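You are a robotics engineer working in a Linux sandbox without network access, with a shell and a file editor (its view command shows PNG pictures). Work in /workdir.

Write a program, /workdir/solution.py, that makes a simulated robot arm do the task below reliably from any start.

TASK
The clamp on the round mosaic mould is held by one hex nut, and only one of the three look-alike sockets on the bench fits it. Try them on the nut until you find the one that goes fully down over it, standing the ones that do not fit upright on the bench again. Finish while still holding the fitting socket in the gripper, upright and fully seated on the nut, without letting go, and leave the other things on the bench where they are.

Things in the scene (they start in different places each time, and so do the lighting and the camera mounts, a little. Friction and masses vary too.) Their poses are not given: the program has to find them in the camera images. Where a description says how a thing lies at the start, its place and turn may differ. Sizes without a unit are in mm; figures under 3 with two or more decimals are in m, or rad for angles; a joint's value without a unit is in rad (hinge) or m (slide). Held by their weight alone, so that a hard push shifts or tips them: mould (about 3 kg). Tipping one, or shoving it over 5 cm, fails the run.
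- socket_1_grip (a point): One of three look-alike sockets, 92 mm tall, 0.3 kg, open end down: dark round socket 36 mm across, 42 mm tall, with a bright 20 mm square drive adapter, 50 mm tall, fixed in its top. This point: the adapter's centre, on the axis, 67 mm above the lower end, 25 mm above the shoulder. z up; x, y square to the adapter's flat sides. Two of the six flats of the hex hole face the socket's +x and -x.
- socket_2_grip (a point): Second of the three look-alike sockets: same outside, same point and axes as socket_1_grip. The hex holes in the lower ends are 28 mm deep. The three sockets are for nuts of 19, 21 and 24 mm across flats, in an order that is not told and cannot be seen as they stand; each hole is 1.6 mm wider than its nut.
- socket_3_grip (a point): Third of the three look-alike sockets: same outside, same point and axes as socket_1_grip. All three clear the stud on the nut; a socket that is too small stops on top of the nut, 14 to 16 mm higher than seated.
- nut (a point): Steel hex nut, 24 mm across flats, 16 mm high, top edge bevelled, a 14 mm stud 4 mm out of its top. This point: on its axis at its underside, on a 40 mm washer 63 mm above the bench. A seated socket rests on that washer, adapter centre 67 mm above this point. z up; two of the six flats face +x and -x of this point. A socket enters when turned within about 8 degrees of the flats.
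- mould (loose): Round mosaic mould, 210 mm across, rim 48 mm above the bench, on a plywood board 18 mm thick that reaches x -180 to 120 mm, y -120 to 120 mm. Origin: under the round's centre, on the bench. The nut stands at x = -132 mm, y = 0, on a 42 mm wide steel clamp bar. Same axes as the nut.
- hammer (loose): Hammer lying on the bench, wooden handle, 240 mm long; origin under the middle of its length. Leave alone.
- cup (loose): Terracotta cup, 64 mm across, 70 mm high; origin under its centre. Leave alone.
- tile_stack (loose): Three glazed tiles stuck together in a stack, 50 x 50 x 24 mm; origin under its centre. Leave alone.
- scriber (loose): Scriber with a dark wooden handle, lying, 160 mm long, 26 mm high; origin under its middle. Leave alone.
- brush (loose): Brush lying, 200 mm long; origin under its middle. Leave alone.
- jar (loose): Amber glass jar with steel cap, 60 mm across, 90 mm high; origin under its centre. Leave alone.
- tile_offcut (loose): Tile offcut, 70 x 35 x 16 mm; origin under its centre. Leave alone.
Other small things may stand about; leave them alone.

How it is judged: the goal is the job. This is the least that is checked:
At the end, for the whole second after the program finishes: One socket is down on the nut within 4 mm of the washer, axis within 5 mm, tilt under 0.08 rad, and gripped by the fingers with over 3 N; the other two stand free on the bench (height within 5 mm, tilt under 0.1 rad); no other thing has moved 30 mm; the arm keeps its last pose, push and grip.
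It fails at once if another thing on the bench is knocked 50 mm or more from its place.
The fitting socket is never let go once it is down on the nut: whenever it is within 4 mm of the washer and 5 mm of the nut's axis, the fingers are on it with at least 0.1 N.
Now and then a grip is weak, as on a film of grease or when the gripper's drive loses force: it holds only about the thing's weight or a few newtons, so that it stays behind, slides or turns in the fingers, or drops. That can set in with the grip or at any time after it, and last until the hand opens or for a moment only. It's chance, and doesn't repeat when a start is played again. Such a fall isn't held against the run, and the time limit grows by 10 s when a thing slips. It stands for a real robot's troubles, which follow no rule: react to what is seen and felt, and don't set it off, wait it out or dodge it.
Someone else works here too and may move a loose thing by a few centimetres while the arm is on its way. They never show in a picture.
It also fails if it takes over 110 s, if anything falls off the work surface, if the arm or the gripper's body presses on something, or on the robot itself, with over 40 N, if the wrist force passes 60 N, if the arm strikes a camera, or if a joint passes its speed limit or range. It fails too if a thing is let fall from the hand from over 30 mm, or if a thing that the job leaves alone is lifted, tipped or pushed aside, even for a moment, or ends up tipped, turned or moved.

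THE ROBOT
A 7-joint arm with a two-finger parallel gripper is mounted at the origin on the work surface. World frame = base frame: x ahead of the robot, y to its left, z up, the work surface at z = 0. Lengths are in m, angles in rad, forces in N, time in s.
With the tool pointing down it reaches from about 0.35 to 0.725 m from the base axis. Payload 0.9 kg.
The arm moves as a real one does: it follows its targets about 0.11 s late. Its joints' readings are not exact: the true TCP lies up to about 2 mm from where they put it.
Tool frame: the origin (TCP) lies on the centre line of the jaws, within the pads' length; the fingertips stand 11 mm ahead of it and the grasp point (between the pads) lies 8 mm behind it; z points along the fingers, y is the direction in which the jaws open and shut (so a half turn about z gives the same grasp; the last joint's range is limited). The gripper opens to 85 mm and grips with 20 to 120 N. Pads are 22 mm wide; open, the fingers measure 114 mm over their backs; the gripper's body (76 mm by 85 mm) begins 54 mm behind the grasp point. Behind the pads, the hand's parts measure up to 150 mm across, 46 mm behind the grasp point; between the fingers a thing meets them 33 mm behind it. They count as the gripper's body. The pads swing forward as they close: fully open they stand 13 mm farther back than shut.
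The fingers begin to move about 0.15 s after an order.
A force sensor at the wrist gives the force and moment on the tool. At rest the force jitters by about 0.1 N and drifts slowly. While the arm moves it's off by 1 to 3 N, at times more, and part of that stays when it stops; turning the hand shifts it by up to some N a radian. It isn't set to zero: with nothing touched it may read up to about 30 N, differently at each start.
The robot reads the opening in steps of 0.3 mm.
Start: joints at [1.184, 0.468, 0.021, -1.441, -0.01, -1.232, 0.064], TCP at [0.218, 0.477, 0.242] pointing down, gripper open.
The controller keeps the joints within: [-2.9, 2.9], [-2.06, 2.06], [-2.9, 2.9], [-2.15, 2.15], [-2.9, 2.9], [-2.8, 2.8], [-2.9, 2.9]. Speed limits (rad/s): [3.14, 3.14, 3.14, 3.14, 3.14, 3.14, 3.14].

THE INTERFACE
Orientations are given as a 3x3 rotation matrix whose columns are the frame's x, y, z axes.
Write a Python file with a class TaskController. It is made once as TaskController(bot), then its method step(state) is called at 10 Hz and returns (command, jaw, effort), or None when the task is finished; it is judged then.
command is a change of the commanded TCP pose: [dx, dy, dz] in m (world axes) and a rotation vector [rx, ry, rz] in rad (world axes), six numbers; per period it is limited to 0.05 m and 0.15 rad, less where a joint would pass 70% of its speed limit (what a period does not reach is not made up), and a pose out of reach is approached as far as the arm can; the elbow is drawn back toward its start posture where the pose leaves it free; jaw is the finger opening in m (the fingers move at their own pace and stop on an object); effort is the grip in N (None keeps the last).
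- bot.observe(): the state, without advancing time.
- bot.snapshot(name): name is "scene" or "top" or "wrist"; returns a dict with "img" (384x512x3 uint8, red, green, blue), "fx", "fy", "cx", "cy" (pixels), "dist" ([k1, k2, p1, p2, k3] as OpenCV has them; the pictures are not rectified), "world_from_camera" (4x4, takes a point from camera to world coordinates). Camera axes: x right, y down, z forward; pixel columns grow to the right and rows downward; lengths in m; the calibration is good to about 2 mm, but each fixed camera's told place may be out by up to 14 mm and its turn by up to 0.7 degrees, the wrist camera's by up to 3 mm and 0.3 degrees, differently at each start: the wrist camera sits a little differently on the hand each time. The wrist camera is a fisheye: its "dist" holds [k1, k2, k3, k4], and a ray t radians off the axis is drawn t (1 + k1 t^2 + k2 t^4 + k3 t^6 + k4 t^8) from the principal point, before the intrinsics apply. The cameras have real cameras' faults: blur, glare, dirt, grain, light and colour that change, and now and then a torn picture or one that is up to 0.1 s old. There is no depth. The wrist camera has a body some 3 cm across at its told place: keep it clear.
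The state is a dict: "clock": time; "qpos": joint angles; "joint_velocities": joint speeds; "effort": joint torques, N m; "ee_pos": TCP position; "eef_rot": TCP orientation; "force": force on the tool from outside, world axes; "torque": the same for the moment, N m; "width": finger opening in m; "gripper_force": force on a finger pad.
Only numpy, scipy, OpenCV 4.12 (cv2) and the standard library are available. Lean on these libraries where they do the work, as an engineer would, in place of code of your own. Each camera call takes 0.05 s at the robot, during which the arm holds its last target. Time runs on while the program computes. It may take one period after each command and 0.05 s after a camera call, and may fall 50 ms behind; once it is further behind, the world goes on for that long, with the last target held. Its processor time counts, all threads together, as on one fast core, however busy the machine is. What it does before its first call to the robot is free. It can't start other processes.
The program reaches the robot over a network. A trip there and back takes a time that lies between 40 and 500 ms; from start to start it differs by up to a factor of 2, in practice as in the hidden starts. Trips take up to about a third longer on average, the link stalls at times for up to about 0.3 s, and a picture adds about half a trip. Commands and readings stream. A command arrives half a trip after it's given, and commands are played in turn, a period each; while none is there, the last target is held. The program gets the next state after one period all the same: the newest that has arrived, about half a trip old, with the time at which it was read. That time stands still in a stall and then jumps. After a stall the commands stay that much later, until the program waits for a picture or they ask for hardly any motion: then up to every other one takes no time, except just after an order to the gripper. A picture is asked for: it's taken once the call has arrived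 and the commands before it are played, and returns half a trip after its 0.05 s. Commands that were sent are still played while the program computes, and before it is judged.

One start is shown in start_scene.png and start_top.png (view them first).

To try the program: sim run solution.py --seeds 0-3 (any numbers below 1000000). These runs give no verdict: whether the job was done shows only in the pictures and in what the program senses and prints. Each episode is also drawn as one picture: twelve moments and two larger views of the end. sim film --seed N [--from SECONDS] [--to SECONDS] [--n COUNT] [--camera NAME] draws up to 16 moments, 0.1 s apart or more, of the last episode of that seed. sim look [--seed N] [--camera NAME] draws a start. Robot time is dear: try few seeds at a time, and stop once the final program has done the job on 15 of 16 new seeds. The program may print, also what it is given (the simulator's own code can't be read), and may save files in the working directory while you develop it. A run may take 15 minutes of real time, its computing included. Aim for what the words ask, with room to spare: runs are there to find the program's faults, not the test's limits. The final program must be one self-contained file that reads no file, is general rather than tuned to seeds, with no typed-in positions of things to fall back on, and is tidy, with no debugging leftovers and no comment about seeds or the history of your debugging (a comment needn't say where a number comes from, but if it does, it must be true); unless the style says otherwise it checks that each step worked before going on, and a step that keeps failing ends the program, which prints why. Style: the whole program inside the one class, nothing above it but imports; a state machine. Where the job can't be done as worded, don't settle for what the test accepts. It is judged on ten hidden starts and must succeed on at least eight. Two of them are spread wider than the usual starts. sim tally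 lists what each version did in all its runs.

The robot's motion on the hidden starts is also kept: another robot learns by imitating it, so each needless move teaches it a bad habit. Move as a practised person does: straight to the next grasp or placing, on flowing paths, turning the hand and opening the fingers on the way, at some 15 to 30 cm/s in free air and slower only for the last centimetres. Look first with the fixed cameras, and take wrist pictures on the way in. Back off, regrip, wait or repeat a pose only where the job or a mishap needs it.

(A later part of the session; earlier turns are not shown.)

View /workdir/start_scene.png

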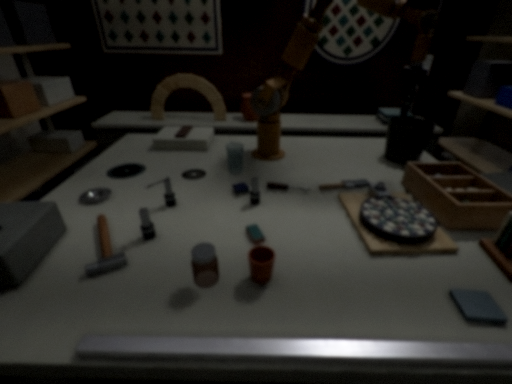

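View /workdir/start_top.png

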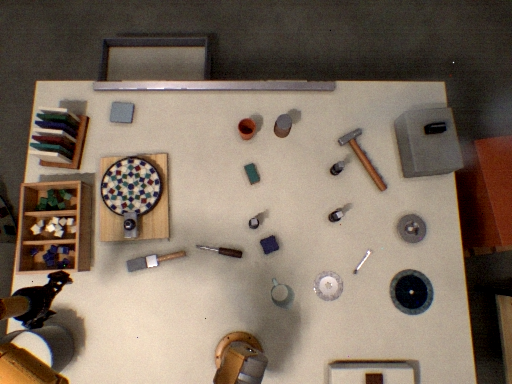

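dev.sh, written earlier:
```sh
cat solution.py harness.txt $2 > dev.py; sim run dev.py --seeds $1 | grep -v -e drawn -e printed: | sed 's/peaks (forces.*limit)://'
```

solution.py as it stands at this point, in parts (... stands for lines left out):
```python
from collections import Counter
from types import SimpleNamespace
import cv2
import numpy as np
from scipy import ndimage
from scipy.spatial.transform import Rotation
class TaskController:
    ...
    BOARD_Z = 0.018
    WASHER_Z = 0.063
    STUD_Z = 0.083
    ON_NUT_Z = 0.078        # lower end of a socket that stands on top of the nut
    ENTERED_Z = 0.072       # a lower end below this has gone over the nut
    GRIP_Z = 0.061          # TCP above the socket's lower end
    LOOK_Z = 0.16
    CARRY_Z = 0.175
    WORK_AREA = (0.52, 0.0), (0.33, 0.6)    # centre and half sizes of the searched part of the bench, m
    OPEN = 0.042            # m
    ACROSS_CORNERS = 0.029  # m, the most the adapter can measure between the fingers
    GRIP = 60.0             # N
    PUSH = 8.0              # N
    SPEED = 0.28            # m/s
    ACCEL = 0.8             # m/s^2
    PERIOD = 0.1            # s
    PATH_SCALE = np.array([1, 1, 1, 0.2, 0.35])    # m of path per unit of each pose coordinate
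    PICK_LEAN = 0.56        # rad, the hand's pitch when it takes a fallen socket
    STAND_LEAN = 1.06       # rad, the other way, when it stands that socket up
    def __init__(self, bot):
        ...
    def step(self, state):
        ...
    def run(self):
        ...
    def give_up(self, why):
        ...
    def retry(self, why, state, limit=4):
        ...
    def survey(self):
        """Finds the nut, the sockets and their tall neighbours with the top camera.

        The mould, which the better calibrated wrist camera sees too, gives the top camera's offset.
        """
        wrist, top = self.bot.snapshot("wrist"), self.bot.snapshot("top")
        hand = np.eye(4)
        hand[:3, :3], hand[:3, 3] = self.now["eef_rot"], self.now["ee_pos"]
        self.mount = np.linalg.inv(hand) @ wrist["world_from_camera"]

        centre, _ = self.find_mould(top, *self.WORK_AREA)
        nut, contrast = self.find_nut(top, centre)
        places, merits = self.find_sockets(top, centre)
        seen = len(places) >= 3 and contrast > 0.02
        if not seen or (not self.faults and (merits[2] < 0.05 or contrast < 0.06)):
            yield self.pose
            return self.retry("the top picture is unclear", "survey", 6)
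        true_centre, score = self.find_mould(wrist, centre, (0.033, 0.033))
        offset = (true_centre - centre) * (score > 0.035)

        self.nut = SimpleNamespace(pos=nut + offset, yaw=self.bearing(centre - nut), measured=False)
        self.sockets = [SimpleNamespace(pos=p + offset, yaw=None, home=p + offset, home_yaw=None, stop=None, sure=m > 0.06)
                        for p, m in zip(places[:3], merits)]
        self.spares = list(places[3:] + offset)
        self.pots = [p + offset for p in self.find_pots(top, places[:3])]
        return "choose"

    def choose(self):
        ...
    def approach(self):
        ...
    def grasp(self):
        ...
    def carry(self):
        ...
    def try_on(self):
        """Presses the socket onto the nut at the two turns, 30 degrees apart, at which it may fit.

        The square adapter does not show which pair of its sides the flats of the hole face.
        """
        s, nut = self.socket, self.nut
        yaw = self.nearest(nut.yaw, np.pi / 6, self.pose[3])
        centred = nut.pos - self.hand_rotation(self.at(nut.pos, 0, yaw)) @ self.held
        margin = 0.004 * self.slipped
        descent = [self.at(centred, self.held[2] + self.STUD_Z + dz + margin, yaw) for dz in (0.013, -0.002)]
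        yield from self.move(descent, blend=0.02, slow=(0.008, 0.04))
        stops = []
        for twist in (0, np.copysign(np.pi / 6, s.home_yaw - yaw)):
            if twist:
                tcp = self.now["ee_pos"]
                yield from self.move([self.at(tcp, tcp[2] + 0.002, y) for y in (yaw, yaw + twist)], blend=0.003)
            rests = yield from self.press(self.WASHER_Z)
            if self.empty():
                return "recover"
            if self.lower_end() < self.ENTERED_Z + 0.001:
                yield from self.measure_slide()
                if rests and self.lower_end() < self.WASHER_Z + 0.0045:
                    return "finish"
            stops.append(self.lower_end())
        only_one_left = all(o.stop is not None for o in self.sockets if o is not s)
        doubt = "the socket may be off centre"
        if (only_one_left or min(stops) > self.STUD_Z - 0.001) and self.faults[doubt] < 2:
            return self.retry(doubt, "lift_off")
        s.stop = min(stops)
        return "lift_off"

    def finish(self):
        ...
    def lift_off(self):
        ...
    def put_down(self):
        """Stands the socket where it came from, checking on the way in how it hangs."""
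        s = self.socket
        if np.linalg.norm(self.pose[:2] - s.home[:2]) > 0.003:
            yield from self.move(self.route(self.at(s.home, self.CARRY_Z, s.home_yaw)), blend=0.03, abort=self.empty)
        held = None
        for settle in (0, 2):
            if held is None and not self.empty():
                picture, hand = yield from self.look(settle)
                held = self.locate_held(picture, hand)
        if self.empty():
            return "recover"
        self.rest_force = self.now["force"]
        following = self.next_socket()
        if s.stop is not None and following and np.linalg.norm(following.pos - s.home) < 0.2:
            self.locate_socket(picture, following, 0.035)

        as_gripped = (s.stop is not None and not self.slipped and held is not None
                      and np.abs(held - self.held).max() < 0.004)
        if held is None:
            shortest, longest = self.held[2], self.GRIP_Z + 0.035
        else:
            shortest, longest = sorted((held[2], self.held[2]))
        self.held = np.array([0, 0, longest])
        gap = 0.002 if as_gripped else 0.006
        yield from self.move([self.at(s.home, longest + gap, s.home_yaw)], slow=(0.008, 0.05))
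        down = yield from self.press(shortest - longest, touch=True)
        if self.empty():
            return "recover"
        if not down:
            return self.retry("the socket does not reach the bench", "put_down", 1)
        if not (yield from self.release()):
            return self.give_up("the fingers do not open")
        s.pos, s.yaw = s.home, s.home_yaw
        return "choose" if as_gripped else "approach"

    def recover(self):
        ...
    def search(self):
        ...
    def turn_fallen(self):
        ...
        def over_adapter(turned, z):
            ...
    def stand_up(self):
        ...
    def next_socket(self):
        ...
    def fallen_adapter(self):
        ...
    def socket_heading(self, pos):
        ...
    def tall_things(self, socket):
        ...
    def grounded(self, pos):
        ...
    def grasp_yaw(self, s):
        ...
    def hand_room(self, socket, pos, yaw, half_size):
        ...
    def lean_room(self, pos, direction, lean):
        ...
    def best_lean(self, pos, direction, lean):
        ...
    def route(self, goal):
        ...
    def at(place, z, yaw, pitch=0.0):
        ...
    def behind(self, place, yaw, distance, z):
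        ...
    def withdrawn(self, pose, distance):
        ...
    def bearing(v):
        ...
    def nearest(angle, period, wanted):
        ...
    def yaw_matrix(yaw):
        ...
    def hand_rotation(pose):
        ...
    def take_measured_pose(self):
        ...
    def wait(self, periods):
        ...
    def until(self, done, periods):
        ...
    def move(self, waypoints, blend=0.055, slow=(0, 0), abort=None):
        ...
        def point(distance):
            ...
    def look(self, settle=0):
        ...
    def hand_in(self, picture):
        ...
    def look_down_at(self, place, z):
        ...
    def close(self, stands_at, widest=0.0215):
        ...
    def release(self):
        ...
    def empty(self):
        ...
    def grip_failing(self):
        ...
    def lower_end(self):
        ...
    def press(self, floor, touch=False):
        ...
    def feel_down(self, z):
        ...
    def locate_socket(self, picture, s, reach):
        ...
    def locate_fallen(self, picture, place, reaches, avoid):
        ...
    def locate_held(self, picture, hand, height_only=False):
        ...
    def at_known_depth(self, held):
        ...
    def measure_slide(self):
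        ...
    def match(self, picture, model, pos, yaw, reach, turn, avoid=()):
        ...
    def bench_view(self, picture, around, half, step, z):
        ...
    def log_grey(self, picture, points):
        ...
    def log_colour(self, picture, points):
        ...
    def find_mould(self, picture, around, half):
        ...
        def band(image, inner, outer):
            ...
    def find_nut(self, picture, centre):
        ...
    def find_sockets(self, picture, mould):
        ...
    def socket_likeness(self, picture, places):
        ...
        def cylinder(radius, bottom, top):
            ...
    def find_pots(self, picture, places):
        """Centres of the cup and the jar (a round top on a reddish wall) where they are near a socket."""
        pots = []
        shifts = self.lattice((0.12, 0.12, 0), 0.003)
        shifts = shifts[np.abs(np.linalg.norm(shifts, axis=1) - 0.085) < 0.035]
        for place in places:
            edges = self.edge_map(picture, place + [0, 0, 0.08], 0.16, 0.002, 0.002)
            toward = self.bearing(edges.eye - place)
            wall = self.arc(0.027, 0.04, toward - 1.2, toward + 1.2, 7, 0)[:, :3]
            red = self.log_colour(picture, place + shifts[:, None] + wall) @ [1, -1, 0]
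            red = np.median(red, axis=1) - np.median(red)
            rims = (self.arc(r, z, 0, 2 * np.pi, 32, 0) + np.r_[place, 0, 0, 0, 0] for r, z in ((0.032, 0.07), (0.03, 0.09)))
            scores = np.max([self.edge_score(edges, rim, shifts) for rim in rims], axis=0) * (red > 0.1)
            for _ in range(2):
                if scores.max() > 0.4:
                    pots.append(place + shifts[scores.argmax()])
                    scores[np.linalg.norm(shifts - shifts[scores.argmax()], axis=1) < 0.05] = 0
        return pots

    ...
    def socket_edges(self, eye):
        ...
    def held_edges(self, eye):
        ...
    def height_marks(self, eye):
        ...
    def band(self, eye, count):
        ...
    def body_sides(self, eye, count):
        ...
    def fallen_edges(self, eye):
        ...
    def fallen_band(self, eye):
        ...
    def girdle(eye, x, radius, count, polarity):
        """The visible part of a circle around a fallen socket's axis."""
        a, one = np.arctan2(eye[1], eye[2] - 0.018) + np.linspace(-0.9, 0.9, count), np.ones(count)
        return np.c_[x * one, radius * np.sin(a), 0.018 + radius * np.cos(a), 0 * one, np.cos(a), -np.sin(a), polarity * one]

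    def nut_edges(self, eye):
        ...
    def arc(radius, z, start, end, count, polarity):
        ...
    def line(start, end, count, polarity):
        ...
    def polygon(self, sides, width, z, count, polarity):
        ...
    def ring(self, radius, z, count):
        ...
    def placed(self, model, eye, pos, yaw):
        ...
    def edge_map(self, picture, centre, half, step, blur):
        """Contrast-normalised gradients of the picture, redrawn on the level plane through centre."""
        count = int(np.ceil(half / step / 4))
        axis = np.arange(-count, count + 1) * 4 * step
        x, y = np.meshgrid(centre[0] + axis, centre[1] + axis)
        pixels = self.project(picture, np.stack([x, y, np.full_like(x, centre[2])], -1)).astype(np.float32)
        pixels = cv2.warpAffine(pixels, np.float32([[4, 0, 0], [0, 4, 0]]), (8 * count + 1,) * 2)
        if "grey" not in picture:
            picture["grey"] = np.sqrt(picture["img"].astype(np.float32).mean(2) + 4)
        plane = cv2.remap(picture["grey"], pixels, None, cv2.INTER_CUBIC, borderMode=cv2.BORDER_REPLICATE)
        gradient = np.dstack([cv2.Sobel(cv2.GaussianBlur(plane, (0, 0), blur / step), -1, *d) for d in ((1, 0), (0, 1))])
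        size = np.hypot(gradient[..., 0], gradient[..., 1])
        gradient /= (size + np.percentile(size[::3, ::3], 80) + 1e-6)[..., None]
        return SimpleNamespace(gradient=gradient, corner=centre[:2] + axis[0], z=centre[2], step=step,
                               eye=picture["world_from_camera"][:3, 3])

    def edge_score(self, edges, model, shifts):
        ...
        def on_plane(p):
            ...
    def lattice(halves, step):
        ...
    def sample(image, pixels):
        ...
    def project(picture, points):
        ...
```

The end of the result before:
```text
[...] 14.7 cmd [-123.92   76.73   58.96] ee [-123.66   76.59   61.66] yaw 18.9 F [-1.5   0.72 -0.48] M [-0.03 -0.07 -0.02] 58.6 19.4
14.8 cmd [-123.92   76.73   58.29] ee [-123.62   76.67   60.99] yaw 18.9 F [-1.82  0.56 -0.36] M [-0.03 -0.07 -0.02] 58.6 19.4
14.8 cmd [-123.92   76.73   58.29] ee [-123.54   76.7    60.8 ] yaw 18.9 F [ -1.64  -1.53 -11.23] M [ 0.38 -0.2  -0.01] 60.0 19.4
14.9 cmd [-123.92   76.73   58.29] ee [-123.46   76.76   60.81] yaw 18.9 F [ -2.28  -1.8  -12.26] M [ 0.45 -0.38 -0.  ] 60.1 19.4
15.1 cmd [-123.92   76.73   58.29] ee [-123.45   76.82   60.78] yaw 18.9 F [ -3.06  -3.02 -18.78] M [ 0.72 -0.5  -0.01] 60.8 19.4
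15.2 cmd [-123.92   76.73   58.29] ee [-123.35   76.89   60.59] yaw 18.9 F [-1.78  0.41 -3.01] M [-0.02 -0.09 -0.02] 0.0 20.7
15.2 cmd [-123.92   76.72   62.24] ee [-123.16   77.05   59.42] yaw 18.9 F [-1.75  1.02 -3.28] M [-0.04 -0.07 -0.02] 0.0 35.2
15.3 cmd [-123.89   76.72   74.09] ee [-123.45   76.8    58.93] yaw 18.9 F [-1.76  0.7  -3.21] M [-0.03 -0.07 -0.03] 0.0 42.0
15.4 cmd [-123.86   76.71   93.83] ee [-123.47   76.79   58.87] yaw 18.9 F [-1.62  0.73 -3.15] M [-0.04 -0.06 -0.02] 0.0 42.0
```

```bash
cd /workdir && cat > v8.py <<'E'
import pickle,sys,numpy as np
A=[[],[]]
for f in sys.argv[1:]:
    L=pickle.load(open(f,'rb'))['log']
    if 'pose' not in L[0] or len(L[0]['pose'])<5: continue
    segs=[];c=None
    for i,l in enumerate(L):
        if l['cur']!=c: c=l['cur']; segs.append([c,i,i])
        segs[-1][2]=i
    o=[]
    for c,a,b in segs:
        if c!='try_on': continue
        S=L[a:b+2]; f0=S[0]['force']
        k=next((i for i,l in enumerate(S) if l['p'][2]<0.146),None)
        if k is None: continue
        aim=S[k+1]['p'][:2]; y0=S[k]['pose'][3]
        t=next((i for i,l in enumerate(S) if abs(l['pose'][3]-y0)>0.45 and i>k),len(S))
        for n,(lo,hi) in enumerate(((k,t),(t+3,len(S)))):
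            j=next((i for i in range(lo,hi) if (S[i]['force']-f0)[2]>3.5),None)
            if j is not None:
                e=np.linalg.norm(S[j]['ee_pos'][:2]-aim)*1e3; A[n].append(e); o.append('%d:%.1f z%.1f'%(n,e,S[j]['ee_pos'][2]*1e3-61))
    print(f,' | '.join(o))
for a in A: print(np.round(np.percentile(a,[25,50,75,90,100]),1))
E
python3 v8.py $(ls -t d/r_*.pkl | head -24)
```

```text
d/r_10913.pkl 0:0.5 z78.7 | 1:0.6 z78.6 | 0:0.4 z79.6 | 1:0.8 z79.6 | 0:0.3 z63.8
d/r_06210.pkl 0:0.2 z79.3 | 1:0.8 z78.7 | 0:0.7 z79.7 | 1:2.0 z79.7 | 0:0.1 z76.9 | 1:0.3 z63.1
d/r_07739.pkl 0:0.4 z79.1 | 1:0.3 z78.1 | 0:0.5 z79.7 | 1:1.0 z79.7 | 0:0.5 z76.7 | 1:1.7 z78.5 | 0:0.4 z78.1 | 1:0.5 z62.8
d/r_05621.pkl 0:0.5 z78.4 | 1:0.6 z78.3 | 0:0.1 z76.6 | 1:0.8 z62.8
d/r_31162.pkl 
[0.3 0.4 0.5 0.5 0.7]
[0.5 0.8 0.9 1.7 2. ]
```

```bash
cd /workdir && python3 - <<'E'
s=open('solution.py').read()
def rep(a,b):
    global s
    assert s.count(a)==1,a
    s=s.replace(a,b)
rep("""                tcp = self.now["ee_pos"]
                yield from self.move([self.at(tcp, tcp[2] + 0.002, y) for y in (yaw, yaw + twist)], blend=0.003)
""","""                clear = self.held[2] + max(self.lower_end(), self.ON_NUT_Z) + 0.005
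                yield from self.move([self.at(centred, clear, y) for y in (yaw, yaw + twist)], blend=0.006)
""")
rep("""            shortest, longest = sorted((held[2], self.held[2]))
""","""            shortest, longest = held[2], max(held[2], self.held[2])
""")
rep("""        self.sockets = [SimpleNamespace(pos=p + offset, yaw=None, home=p + offset, home_yaw=None, stop=None, sure=m > 0.06)
                        for p, m in zip(places[:3], merits)]
""","""        self.sockets = [SimpleNamespace(pos=p, yaw=None, home=p, home_yaw=None, stop=None, sure=merit > 0.06)
                        for p, merit in zip(places[:3] + offset, merits)]
""")
rep("""            rims = (self.arc(r, z, 0, 2 * np.pi, 32, 0) + np.r_[place, 0, 0, 0, 0] for r, z in ((0.032, 0.07), (0.03, 0.09)))
""","""            rims = (self.arc(r, z, 0, 2 * np.pi, 32, 0) + np.r_[place, 0, 0, 0, 0]
                    for r, z in ((0.032, 0.07), (0.03, 0.09)))
""")
rep("""        return np.c_[x * one, radius * np.sin(a), 0.018 + radius * np.cos(a), 0 * one, np.cos(a), -np.sin(a), polarity * one]
""","""        sin, cos = np.sin(a), np.cos(a)
        return np.c_[x * one, radius * sin, 0.018 + radius * cos, 0 * one, cos, -sin, polarity * one]
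""")
rep("""        gradient = np.dstack([cv2.Sobel(cv2.GaussianBlur(plane, (0, 0), blur / step), -1, *d) for d in ((1, 0), (0, 1))])
""","""        plane = cv2.GaussianBlur(plane, (0, 0), blur / step)
        gradient = np.dstack([cv2.Sobel(plane, -1, 1, 0), cv2.Sobel(plane, -1, 0, 1)])
""")
open('solution.py','w').write(s)
E
awk 'length>120{print FNR": "length}' solution.py; sed -n 736,785p solution.py; bash dev.sh 112-115; python3 v8.py $(ls -t d/r_*.pkl | head -4)
```

```text
                                 for ring in ((0.016, 0.064, 16), (0.003, 0.083, 4), (0.025, 0.062, 16)))
        contrast = (stud.mean(1) + outside.mean(1)) / 2 - washer.mean(1) - washer.std(1)
        return places[contrast.argmax()], contrast.max()

    def find_sockets(self, picture, mould):
        """Places that look like an upright socket, best first, with their merits."""
        view, points = self.bench_view(picture, *self.WORK_AREA, 0.004, 0.03)
        blob = cv2.GaussianBlur(view, (0, 0), 6) - cv2.GaussianBlur(view, (0, 0), 2.5)
        reach = np.linalg.norm(points[..., :2], axis=-1)
        peaks = ((blob == ndimage.maximum_filter(blob, 5)) & (blob > 0.01) & (reach > 0.3) & (reach < 0.78)
                 & (np.linalg.norm(points - mould, axis=-1) > 0.15))
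        places = points[peaks][np.argsort(-blob[peaks])[:70]] * [1, 1, 0]
        if len(places) < 5:
            return [], []
        for half, step, count in ((0.015, 0.005, 45), (0.002, 0.002, 30)):
            tried = places[:, None] + self.lattice((half, half, 0), step)
            fits = self.socket_likeness(picture, tried.reshape(-1, 3)).reshape(len(places), -1)
            best = np.argsort(-fits.max(1))[:count]
            places, shape = tried[best, fits.argmax(1)[best]], fits.max(1)[best]
        apart = np.linalg.norm(places[:, None] - places, axis=-1) > 0.03
        single = [i for i in range(len(places)) if apart[i, :i].all()]
        places, shape = places[single], shape[single]

        body, bench = (self.log_colour(picture, places[:, None] + self.ring(r, 0.037, 16)) for r in (0.014, 0.036))
        dark = np.median(bench.mean(2), 1) - np.percentile(body.mean(2), 15, axis=1)
        tint = np.ptp(np.median(bench, 1) - body.mean(1), axis=1)
        shifts, outline = self.lattice((0.006, 0.006, 0), 0.0015), []
        for place in places:
            edges = self.edge_map(picture, place + [0, 0, 0.05], 0.06, 0.0015, 0.0015)
            models = (self.placed(self.socket_edges, edges.eye, place, yaw) for yaw in np.radians([0, 30, 60]))
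            outline.append(max(self.edge_score(edges, m, shifts).max() for m in models))
        merit = (shape * np.square(outline) * np.sqrt(np.clip(dark / max(np.median(dark[:4]), 0.1), 0, 1))
                 * np.clip(1.3 - 2 * tint / np.maximum(dark, 0.1), 0.2, 1))
        order = np.argsort(-merit)[:6]
        return places[order], merit[order]

    def socket_likeness(self, picture, places):
        """How much of the shading around each place a dark body with a lighter adapter explains."""
        middle = places + [0, 0, 0.04]
        ray = picture["world_from_camera"][:3, 3] - middle
        ray /= np.linalg.norm(ray, axis=1, keepdims=True)
        cos = ray[:, 2:]
        sin = np.sqrt(1 - cos ** 2) + 1e-9
        across = np.cross([0, 0, 1], ray) / sin
        u, v = (m.reshape(1, -1) for m in np.meshgrid(np.linspace(-0.033, 0.033, 15), np.linspace(0, 1, 21)))
        low = -0.018 * cos - 0.014
        high = np.maximum(0.092 * sin + 0.012 * cos, 0.042 * sin + 0.018 * cos) + 0.012
        v = low + v * (high - low)
        pixel = self.project(picture, middle)
        du, dv = ((self.project(picture, middle + 0.01 * e) - pixel) / 0.01 for e in (across, np.cross(ray, across)))
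seed 112: ran (37.16 s, 0.83 s of it while the program computed)
   {'wrist_N': 15.2, 'joint_speed': 0.39}
    35.7 s: the socket is seated and held
    22419 survey@0.0 choose@0.0 
     approach@0.0 [soc 0.68 d12.6] grasp@4.0 carry@6.8 [nut 0.65 d14.8] [held [-2.   2.6 -2.6]] try_on@9.7 <press True 78.1 1.4s F[-1. -0. 11.] d[0.7 0.4]> <press True 78.1 1.6s F[-2. -0. 11.] d[0.7 0.4]> lift_off@14.4 put_down@14.4 [held [-2.3  2.  -1.7]] [soc 0.84 d10.9] <press True -0.7 1.0s F[-2.  1. 11.] d[0.2 0. ]> choose@19.4 
     approach@19.4 [soc 0.64 d1.8] grasp@21.6 carry@23.2 [nut 0.63 d0.0] [held [-0.4  2.  -1.4]] try_on@25.8 <press True 74.7 2.3s F[-1. -3.  7.] d[-0.1 -0.5]> <press True 63.0 5.4s F[-3. -1. 12.] d[ 0. -0.]> [held [-1.   1.9  0. ]] finish@35.6
seed 113: ran (14.83 s, 0.63 s of it while the program computed)
   {'wrist_N': 16.63, 'joint_speed': 0.22}
    13.4 s: the socket is seated and held
    10472 survey@0.0 choose@0.0 
     approach@0.0 [soc 0.53 d8.0] grasp@4.0 carry@5.8 [nut 0.67 d6.9] [held [-1.3  1.   0.1]] try_on@8.0 <press True 63.0 4.0s F[-4. -0. 18.] d[0.4 0.3]> [held [-1.2  1.   0. ]] finish@13.2
seed 114: ran (14.75 s, 0.6 s of it while the program computed)
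   {'wrist_N': 15.35, 'joint_speed': 0.24}
    13.3 s: the socket is seated and held
    02919 survey@0.0 choose@0.0 
     approach@0.0 [soc 0.63 d18.1] grasp@4.4 carry@6.3 [nut 0.65 d13.6] [held [-1.3  0.6  1. ]] try_on@8.3 <press True 62.9 3.6s F[-4. -0. 12.] d[0.5 0.1]> [held [-0.9  0.7  1.4]] finish@13.2
seed 115: ran (31.13 s, 0.91 s of it while the program computed)
   {'wrist_N': 24.6, 'joint_speed': 0.32}
    29.7 s: the socket is seated and held
    03083 survey@0.0 choose@0.0 
     approach@0.0 [soc 0.59 d21.6] grasp@3.8 carry@5.7 [nut 0.62 d22.3] [held [-1.6  0.   3.2]] try_on@7.8 <press True 78.0 1.5s F[-2. -0. 14.] d[0.5 0.2]> <press True 76.6 1.7s F[-5. -1. 27.] d[ 1.1 -0. ]> lift_off@12.7 put_down@12.7 [held [-1.3  0.7  0.9]] [soc 0.61 d24.0] <press True -0.9 1.0s F[-1.  2. 10.] d[0.3 0.3]> choose@16.8 
     approach@16.8 [soc 0.59 d0.9] grasp@18.2 carry@19.8 [nut 0.59 d0.3] [held [-1.4  0.   2.6]] try_on@22.2 <press True 74.8 1.8s F[-2.  3.  8.] d[-0.   0.8]> <press True 63.1 3.6s F[-3. -1. 12.] d[1.  0.3]> [held [-0.3  0.2  1. ]] finish@29.6
4 run
d/r_22419.pkl 0:0.6 z77.5 | 1:0.5 z77.6 | 0:0.4 z77.4 | 1:0.1 z63.8
d/r_03083.pkl 0:0.5 z78.2 | 1:0.6 z76.8 | 0:0.7 z77.0 | 1:0.3 z63.6
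d/r_10472.pkl 0:0.3 z63.3
d/r_02919.pkl 0:0.3 z63.6
[0.4 0.4 0.5 0.6 0.7]
[0.3 0.4 0.5 0.6 0.6]
```

```bash
cd /workdir && sim run solution.py --seeds 200-203
```

```text
seed 200: ran (18.55 s, 0.62 s of it while the program computed)
  peaks (forces smoothed over 0.04 s; joint_speed as a share of its limit): {'wrist_N': 21.02, 'joint_speed': 0.3}
  printed:
    17.1 s: the socket is seated and held
seed 201: ran (44.94 s, 1.07 s of it while the program computed)
  peaks (forces smoothed over 0.04 s; joint_speed as a share of its limit): {'wrist_N': 20.03, 'joint_speed': 0.32}
  printed:
    43.5 s: the socket is seated and held
seed 202: ran (18.74 s, 0.64 s of it while the program computed)
  peaks (forces smoothed over 0.04 s; joint_speed as a share of its limit): {'wrist_N': 25.12, 'joint_speed': 0.3}
  printed:
    17.3 s: the socket is seated and held
seed 203: ran (14.57 s, 0.56 s of it while the program computed)
  peaks (forces smoothed over 0.04 s; joint_speed as a share of its limit): {'wrist_N': 19.08, 'joint_speed': 0.25}; upsets: ['socket_1 was moved 23 mm at 4.6 s']
  printed:
    13.1 s: the socket is seated and held
seed 200 drawn, picture: /workdir/pics/film_108_200.png
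seed 201 drawn, picture: /workdir/pics/film_108_201.png
seed 202 drawn, picture: /workdir/pics/film_108_202.png
seed 203 drawn, picture: /workdir/pics/film_108_203.png
4 run
```

View /workdir/pics/film_108_201.png

```bash
cd /workdir && sim run solution.py --seeds 204-209 | grep -v printed: | sed 's/peaks (forces.*limit)://'
```

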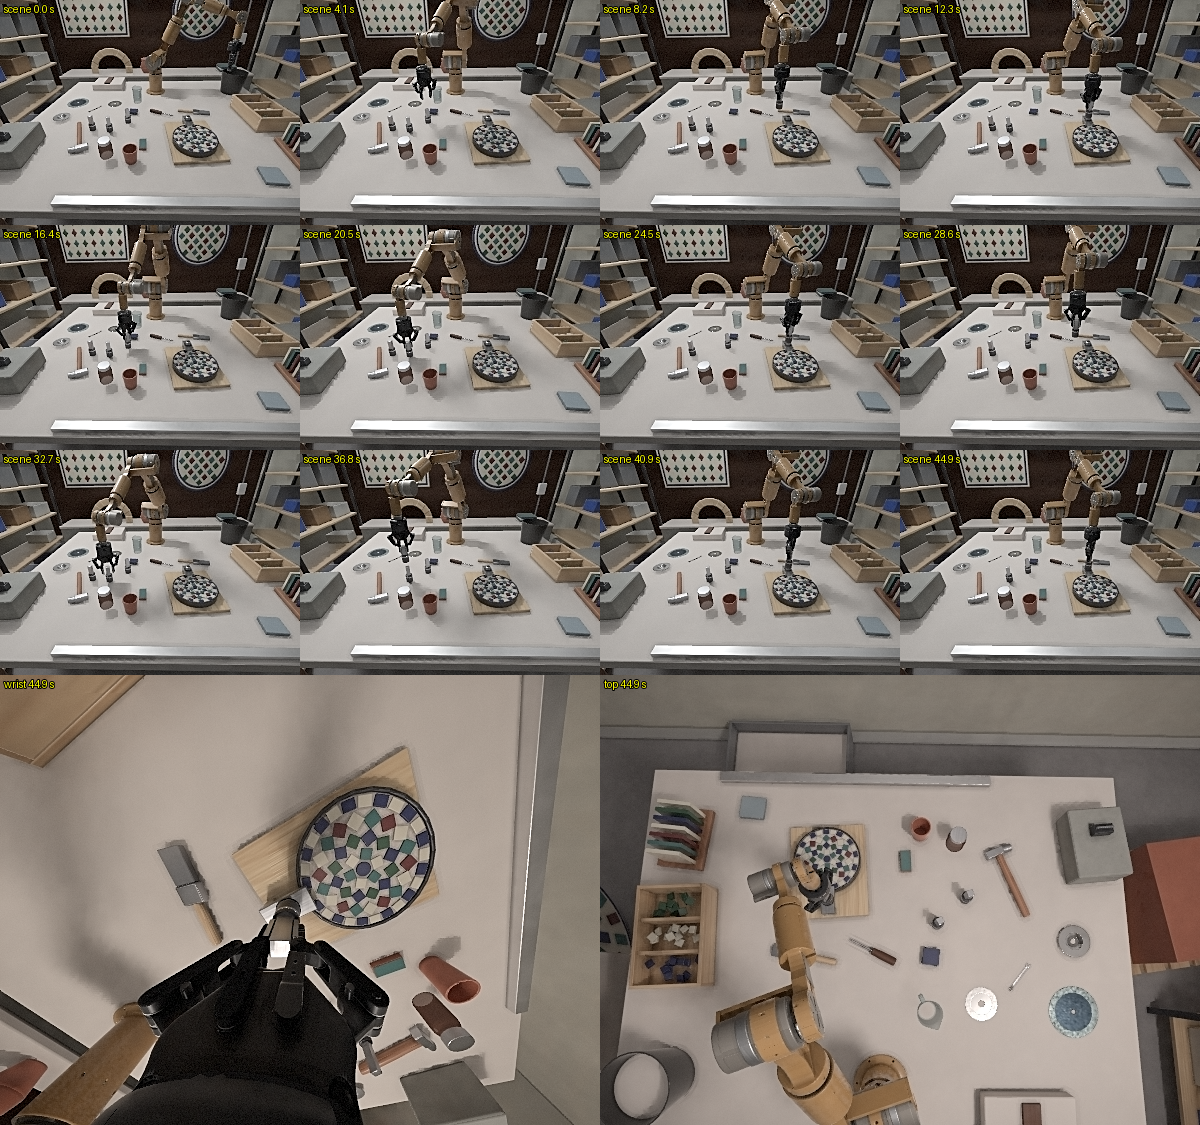

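```text
seed 204: ran (48.49 s, 1.07 s of it while the program computed)
   {'wrist_N': 25.72, 'joint_speed': 0.33}
    47.0 s: the socket is seated and held
seed 205: ran (53.13 s, 1.15 s of it while the program computed)
   {'wrist_N': 31.21, 'joint_speed': 0.41}; upsets: ['socket_1 was moved 21 mm at 3.2 s']
    51.6 s: the socket is seated and held
seed 206: ran (33.4 s, 0.76 s of it while the program computed)
   {'wrist_N': 17.75, 'joint_speed': 0.34}; upsets: ['socket_1 was moved 22 mm at 3.5 s']
    31.9 s: the socket is seated and held
seed 207: ran (47.43 s, 1.07 s of it while the program computed)
   {'wrist_N': 22.67, 'joint_speed': 0.37}; upsets: ['socket_1 was moved 16 mm at 2.6 s']
    46.0 s: the socket is seated and held
seed 208: ran (52.74 s, 1.32 s of it while the program computed)
   {'wrist_N': 17.63, 'joint_speed': 0.33}
    0.8 s: the top picture is unclear
    24.4 s: no firm grip on the adapter
    51.3 s: the socket is seated and held
seed 209: ran (48.43 s, 1.05 s of it while the program computed)
   {'wrist_N': 24.41, 'joint_speed': 0.33}
    47.0 s: the socket is seated and held
seed 204 drawn, picture: /workdir/pics/film_114_204.png
seed 205 drawn, picture: /workdir/pics/film_114_205.png
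seed 206 drawn, picture: /workdir/pics/film_114_206.png
seed 207 drawn, picture: /workdir/pics/film_114_207.png
seed 208 drawn, picture: /workdir/pics/film_114_208.png
seed 209 drawn, picture: /workdir/pics/film_114_209.png
6 run
```

```bash
cd /workdir && sim run solution.py --seeds 210-215 | grep -v printed: | sed 's/peaks (forces.*limit)://'; sim tally | tail -3
```

```text
seed 210: ran (46.53 s, 0.96 s of it while the program computed)
   {'wrist_N': 34.09, 'joint_speed': 0.32}; upsets: ['socket_1 was moved 23 mm at 4.0 s']
    8.5 s: the grip gave way
    45.0 s: the socket is seated and held
seed 211: ran (39.25 s, 0.99 s of it while the program computed)
   {'wrist_N': 18.58, 'joint_speed': 0.32}; upsets: ['socket_1 was moved 22 mm at 3.6 s']
    6.5 s: the grip gave way
    37.7 s: the socket is seated and held
seed 212: ran (61.21 s, 1.21 s of it while the program computed)
   {'wrist_N': 29.38, 'joint_speed': 0.36}
    6.4 s: the grip gave way
    25.6 s: the grip gave way on the nut
    59.7 s: the socket is seated and held
seed 213: ran (14.8 s, 0.58 s of it while the program computed)
   {'wrist_N': 11.43, 'joint_speed': 0.2}
    13.3 s: the socket is seated and held
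seed 214: ran (31.86 s, 0.78 s of it while the program computed)
   {'wrist_N': 22.05, 'joint_speed': 0.32}; upsets: ['socket_1 was moved 24 mm at 2.7 s']
    30.4 s: the socket is seated and held
seed 215: ran (49.72 s, 1.02 s of it while the program computed)
   {'wrist_N': 17.63, 'joint_speed': 0.32}; upsets: ['socket_1 was moved 25 mm at 3.7 s']
    48.2 s: the socket is seated and held
seed 210 drawn, picture: /workdir/pics/film_120_210.png
seed 211 drawn, picture: /workdir/pics/film_120_211.png
seed 212 drawn, picture: /workdir/pics/film_120_212.png
seed 213 drawn, picture: /workdir/pics/film_120_213.png
seed 214 drawn, picture: /workdir/pics/film_120_214.png
seed 215 drawn, picture: /workdir/pics/film_120_215.png
6 run
version 14, dev.py: 1 runs, on seeds 111; peak wrist force 24 N, highest fall 0 mm, largest shift of a thing to be left alone 0 mm
version 15, dev.py: 4 runs, on seeds 112-115; peak wrist force 25 N, highest fall 0 mm, largest shift of a thing to be left alone 0 mm
version 16, solution.py as it stands: 16 runs, on seeds 200-215; peak wrist force 34 N, highest fall 0 mm, largest shift of a thing to be left alone 0 mm
```

```bash
cd /workdir && python3 - <<'E'
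import cv2,glob,numpy as np
T=[];W=[]
for s in range(200,216):
    im=cv2.imread(sorted(glob.glob(f'pics/film_*_{s}.png'))[-1])
    t=cv2.resize(im[765:1035,730:1110],None,fx=1.2,fy=1.2,interpolation=cv2.INTER_CUBIC); w=cv2.resize(im[860:980,220:340],None,fx=3,fy=3,interpolation=cv2.INTER_CUBIC)
    for a in (t,w): cv2.putText(a,str(s),(4,20),0,0.7,(0,255,255),2)
    T.append(t);W.append(w)
for n,A in (('top',T),('wr',W)): cv2.imwrite(f'd/end_{n}.png',np.vstack([np.hstack(A[i:i+4]) for i in range(0,16,4)]))
E
python3 - <<'E'
import ast,re
s=open('/workdir/solution.py').read(); t=ast.parse(s)
print([type(n).__name__ for n in t.body], len(s.splitlines()))
c=t.body[-1]
for n in c.body:
    names=[n.name] if isinstance(n,ast.FunctionDef) else [x.id for x in n.targets] if isinstance(n,ast.Assign) else []
    for k in names:
        if len(re.findall(r'\b'+k+r'\b',s))<2: print('unused',k)
print(re.findall(r'seed|debug|open\(',s))
E
```

View /workdir/d/end_top.png

View /workdir/d/end_wr.png

```text
['ImportFrom', 'ImportFrom', 'Import', 'Import', 'ImportFrom', 'ImportFrom', 'ClassDef'] 973
unused __init__
[]
```

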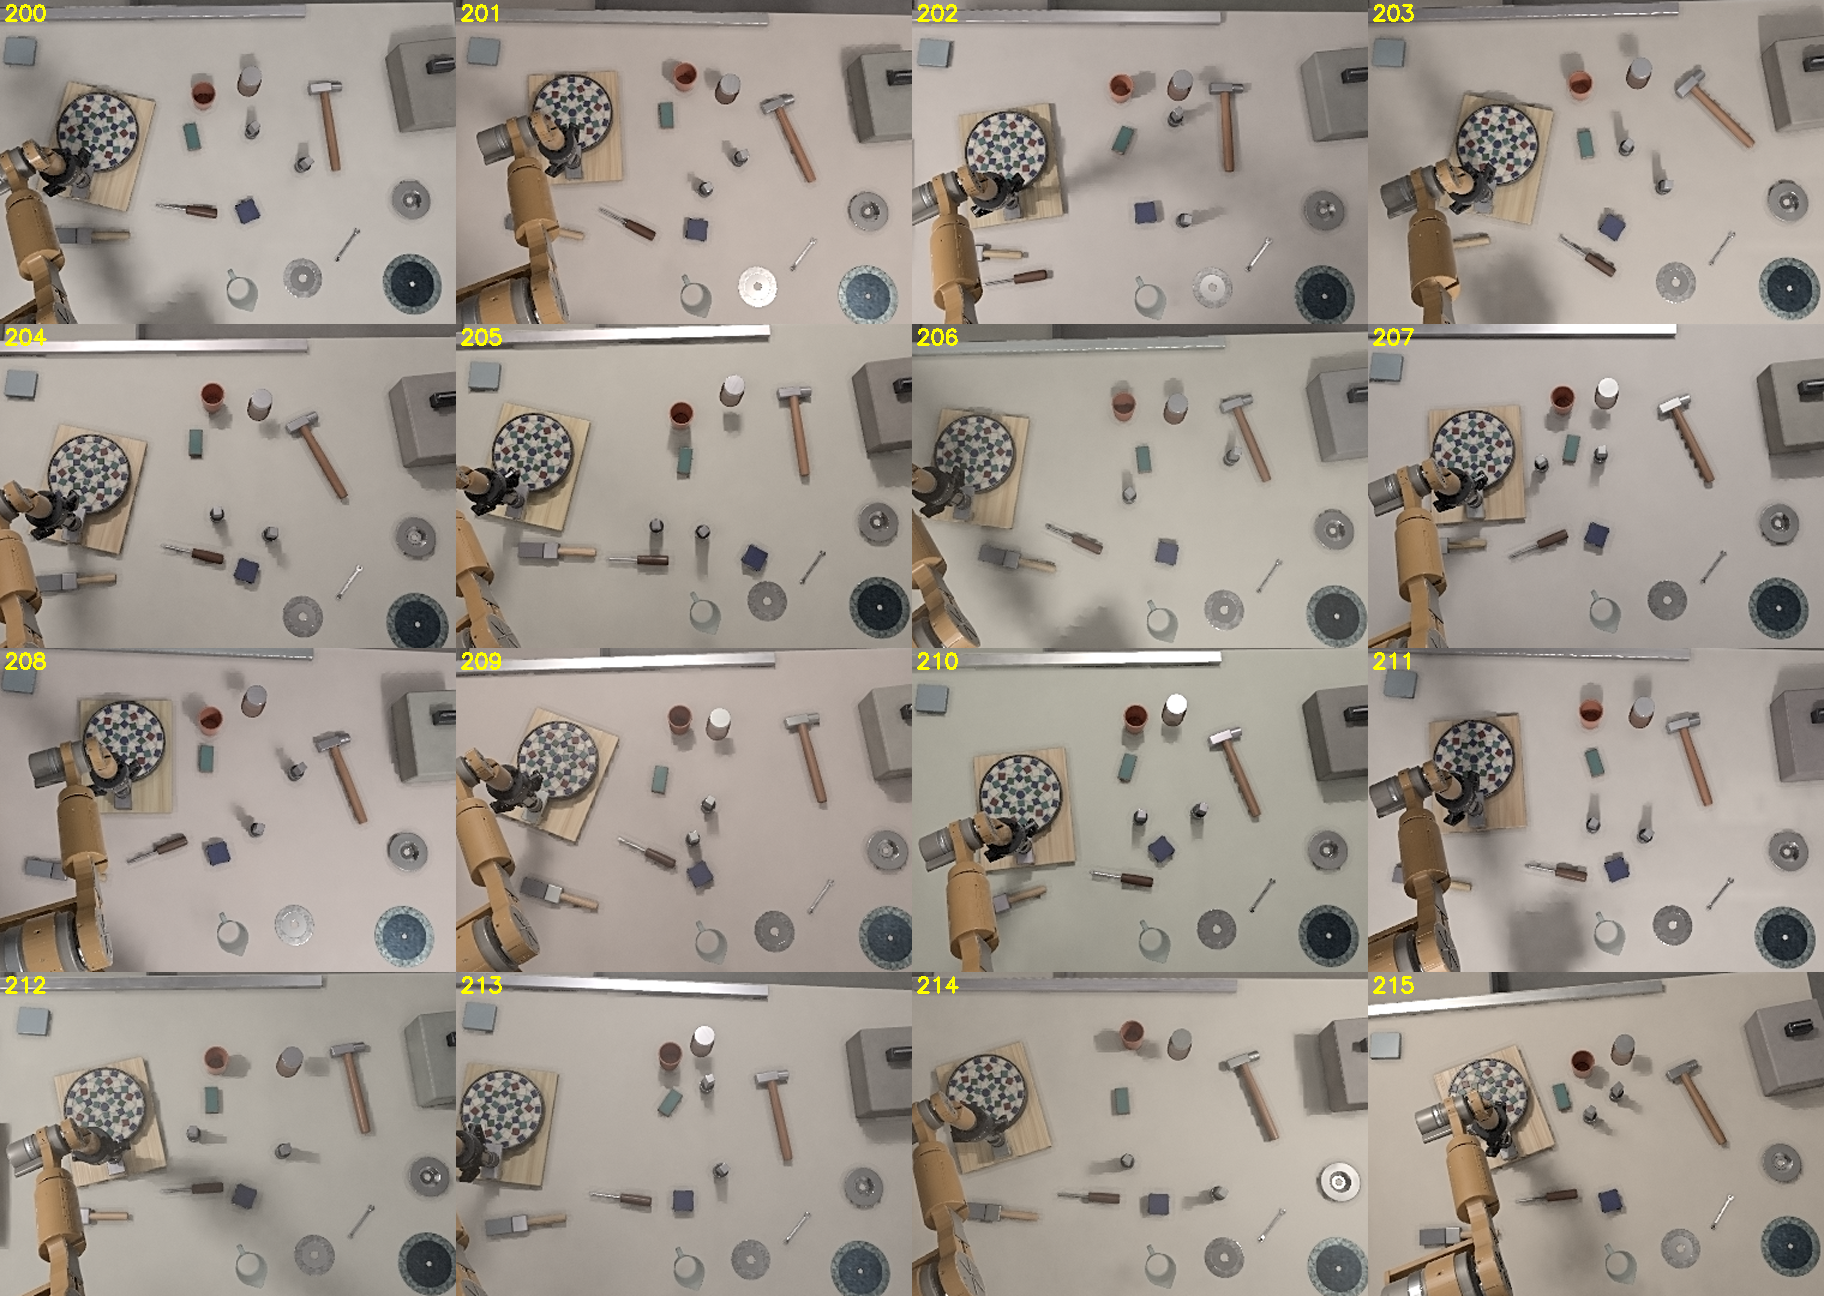

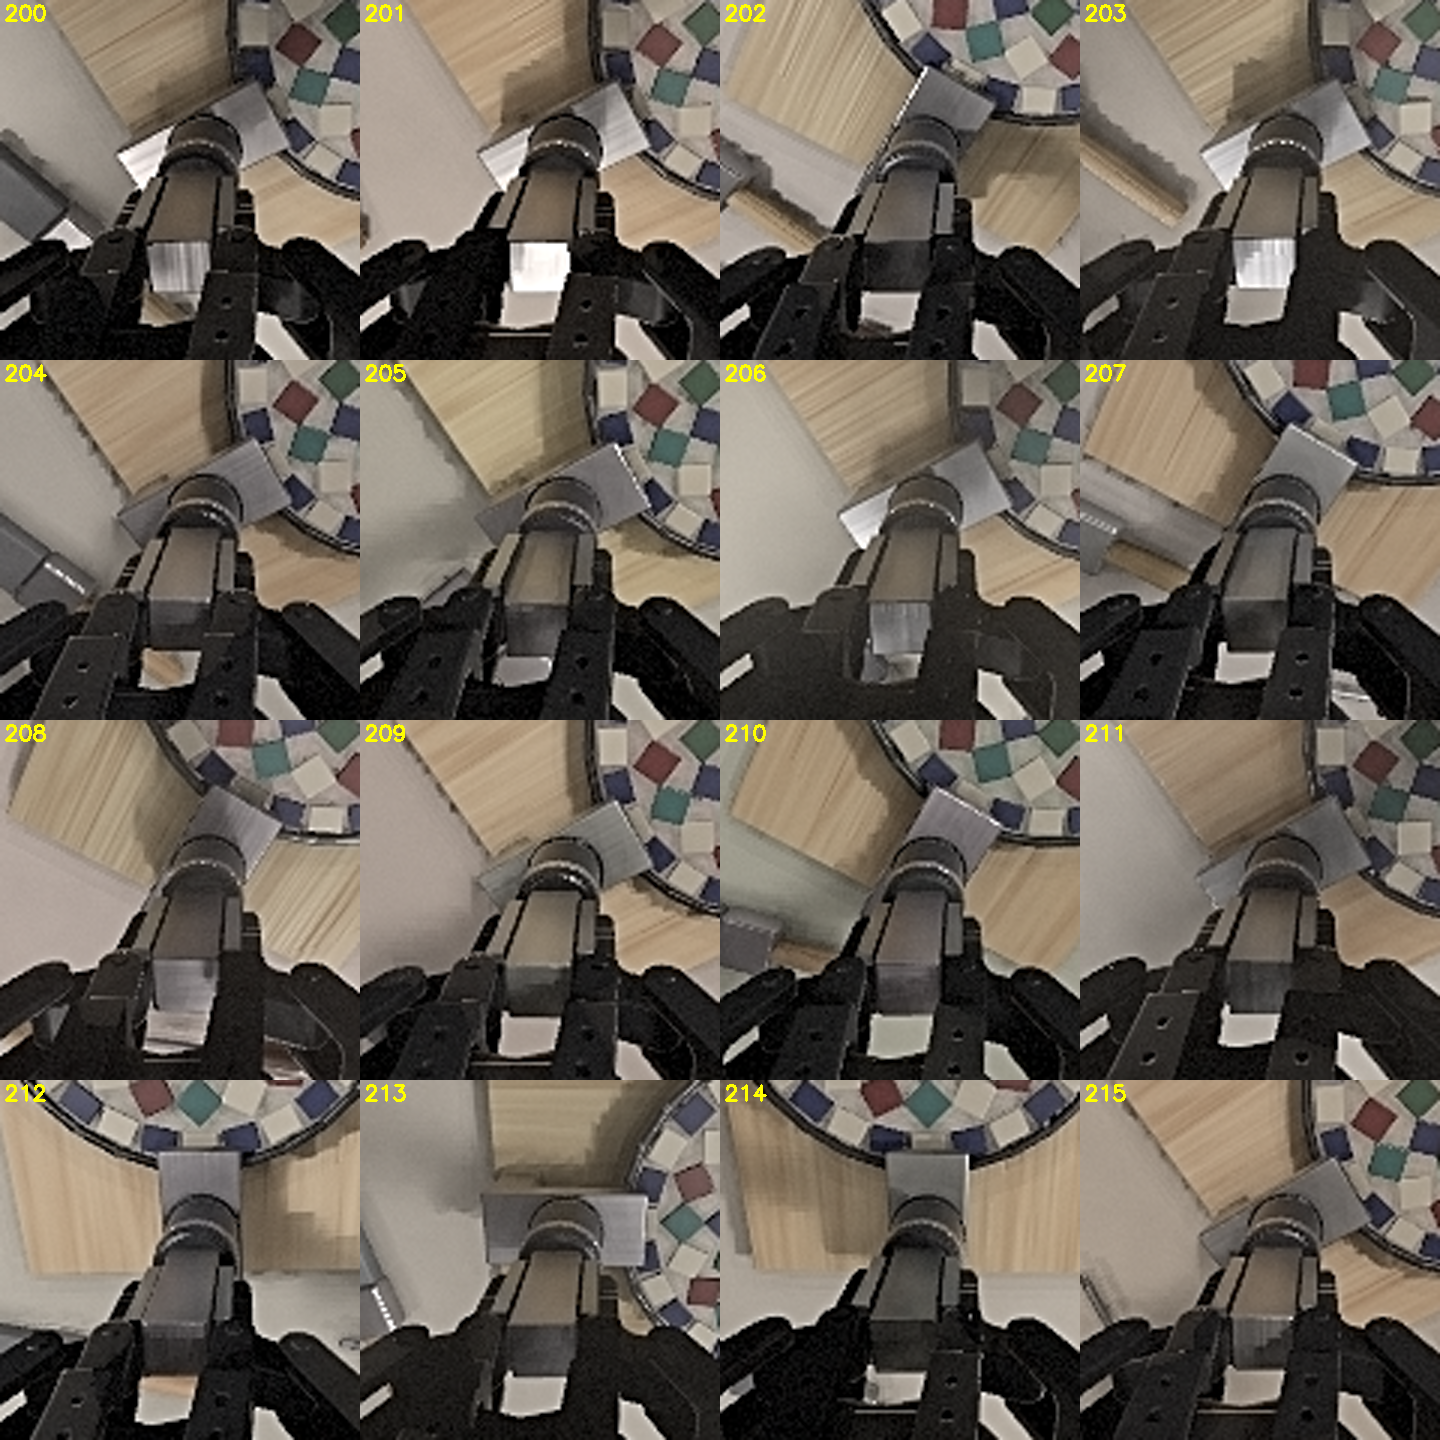

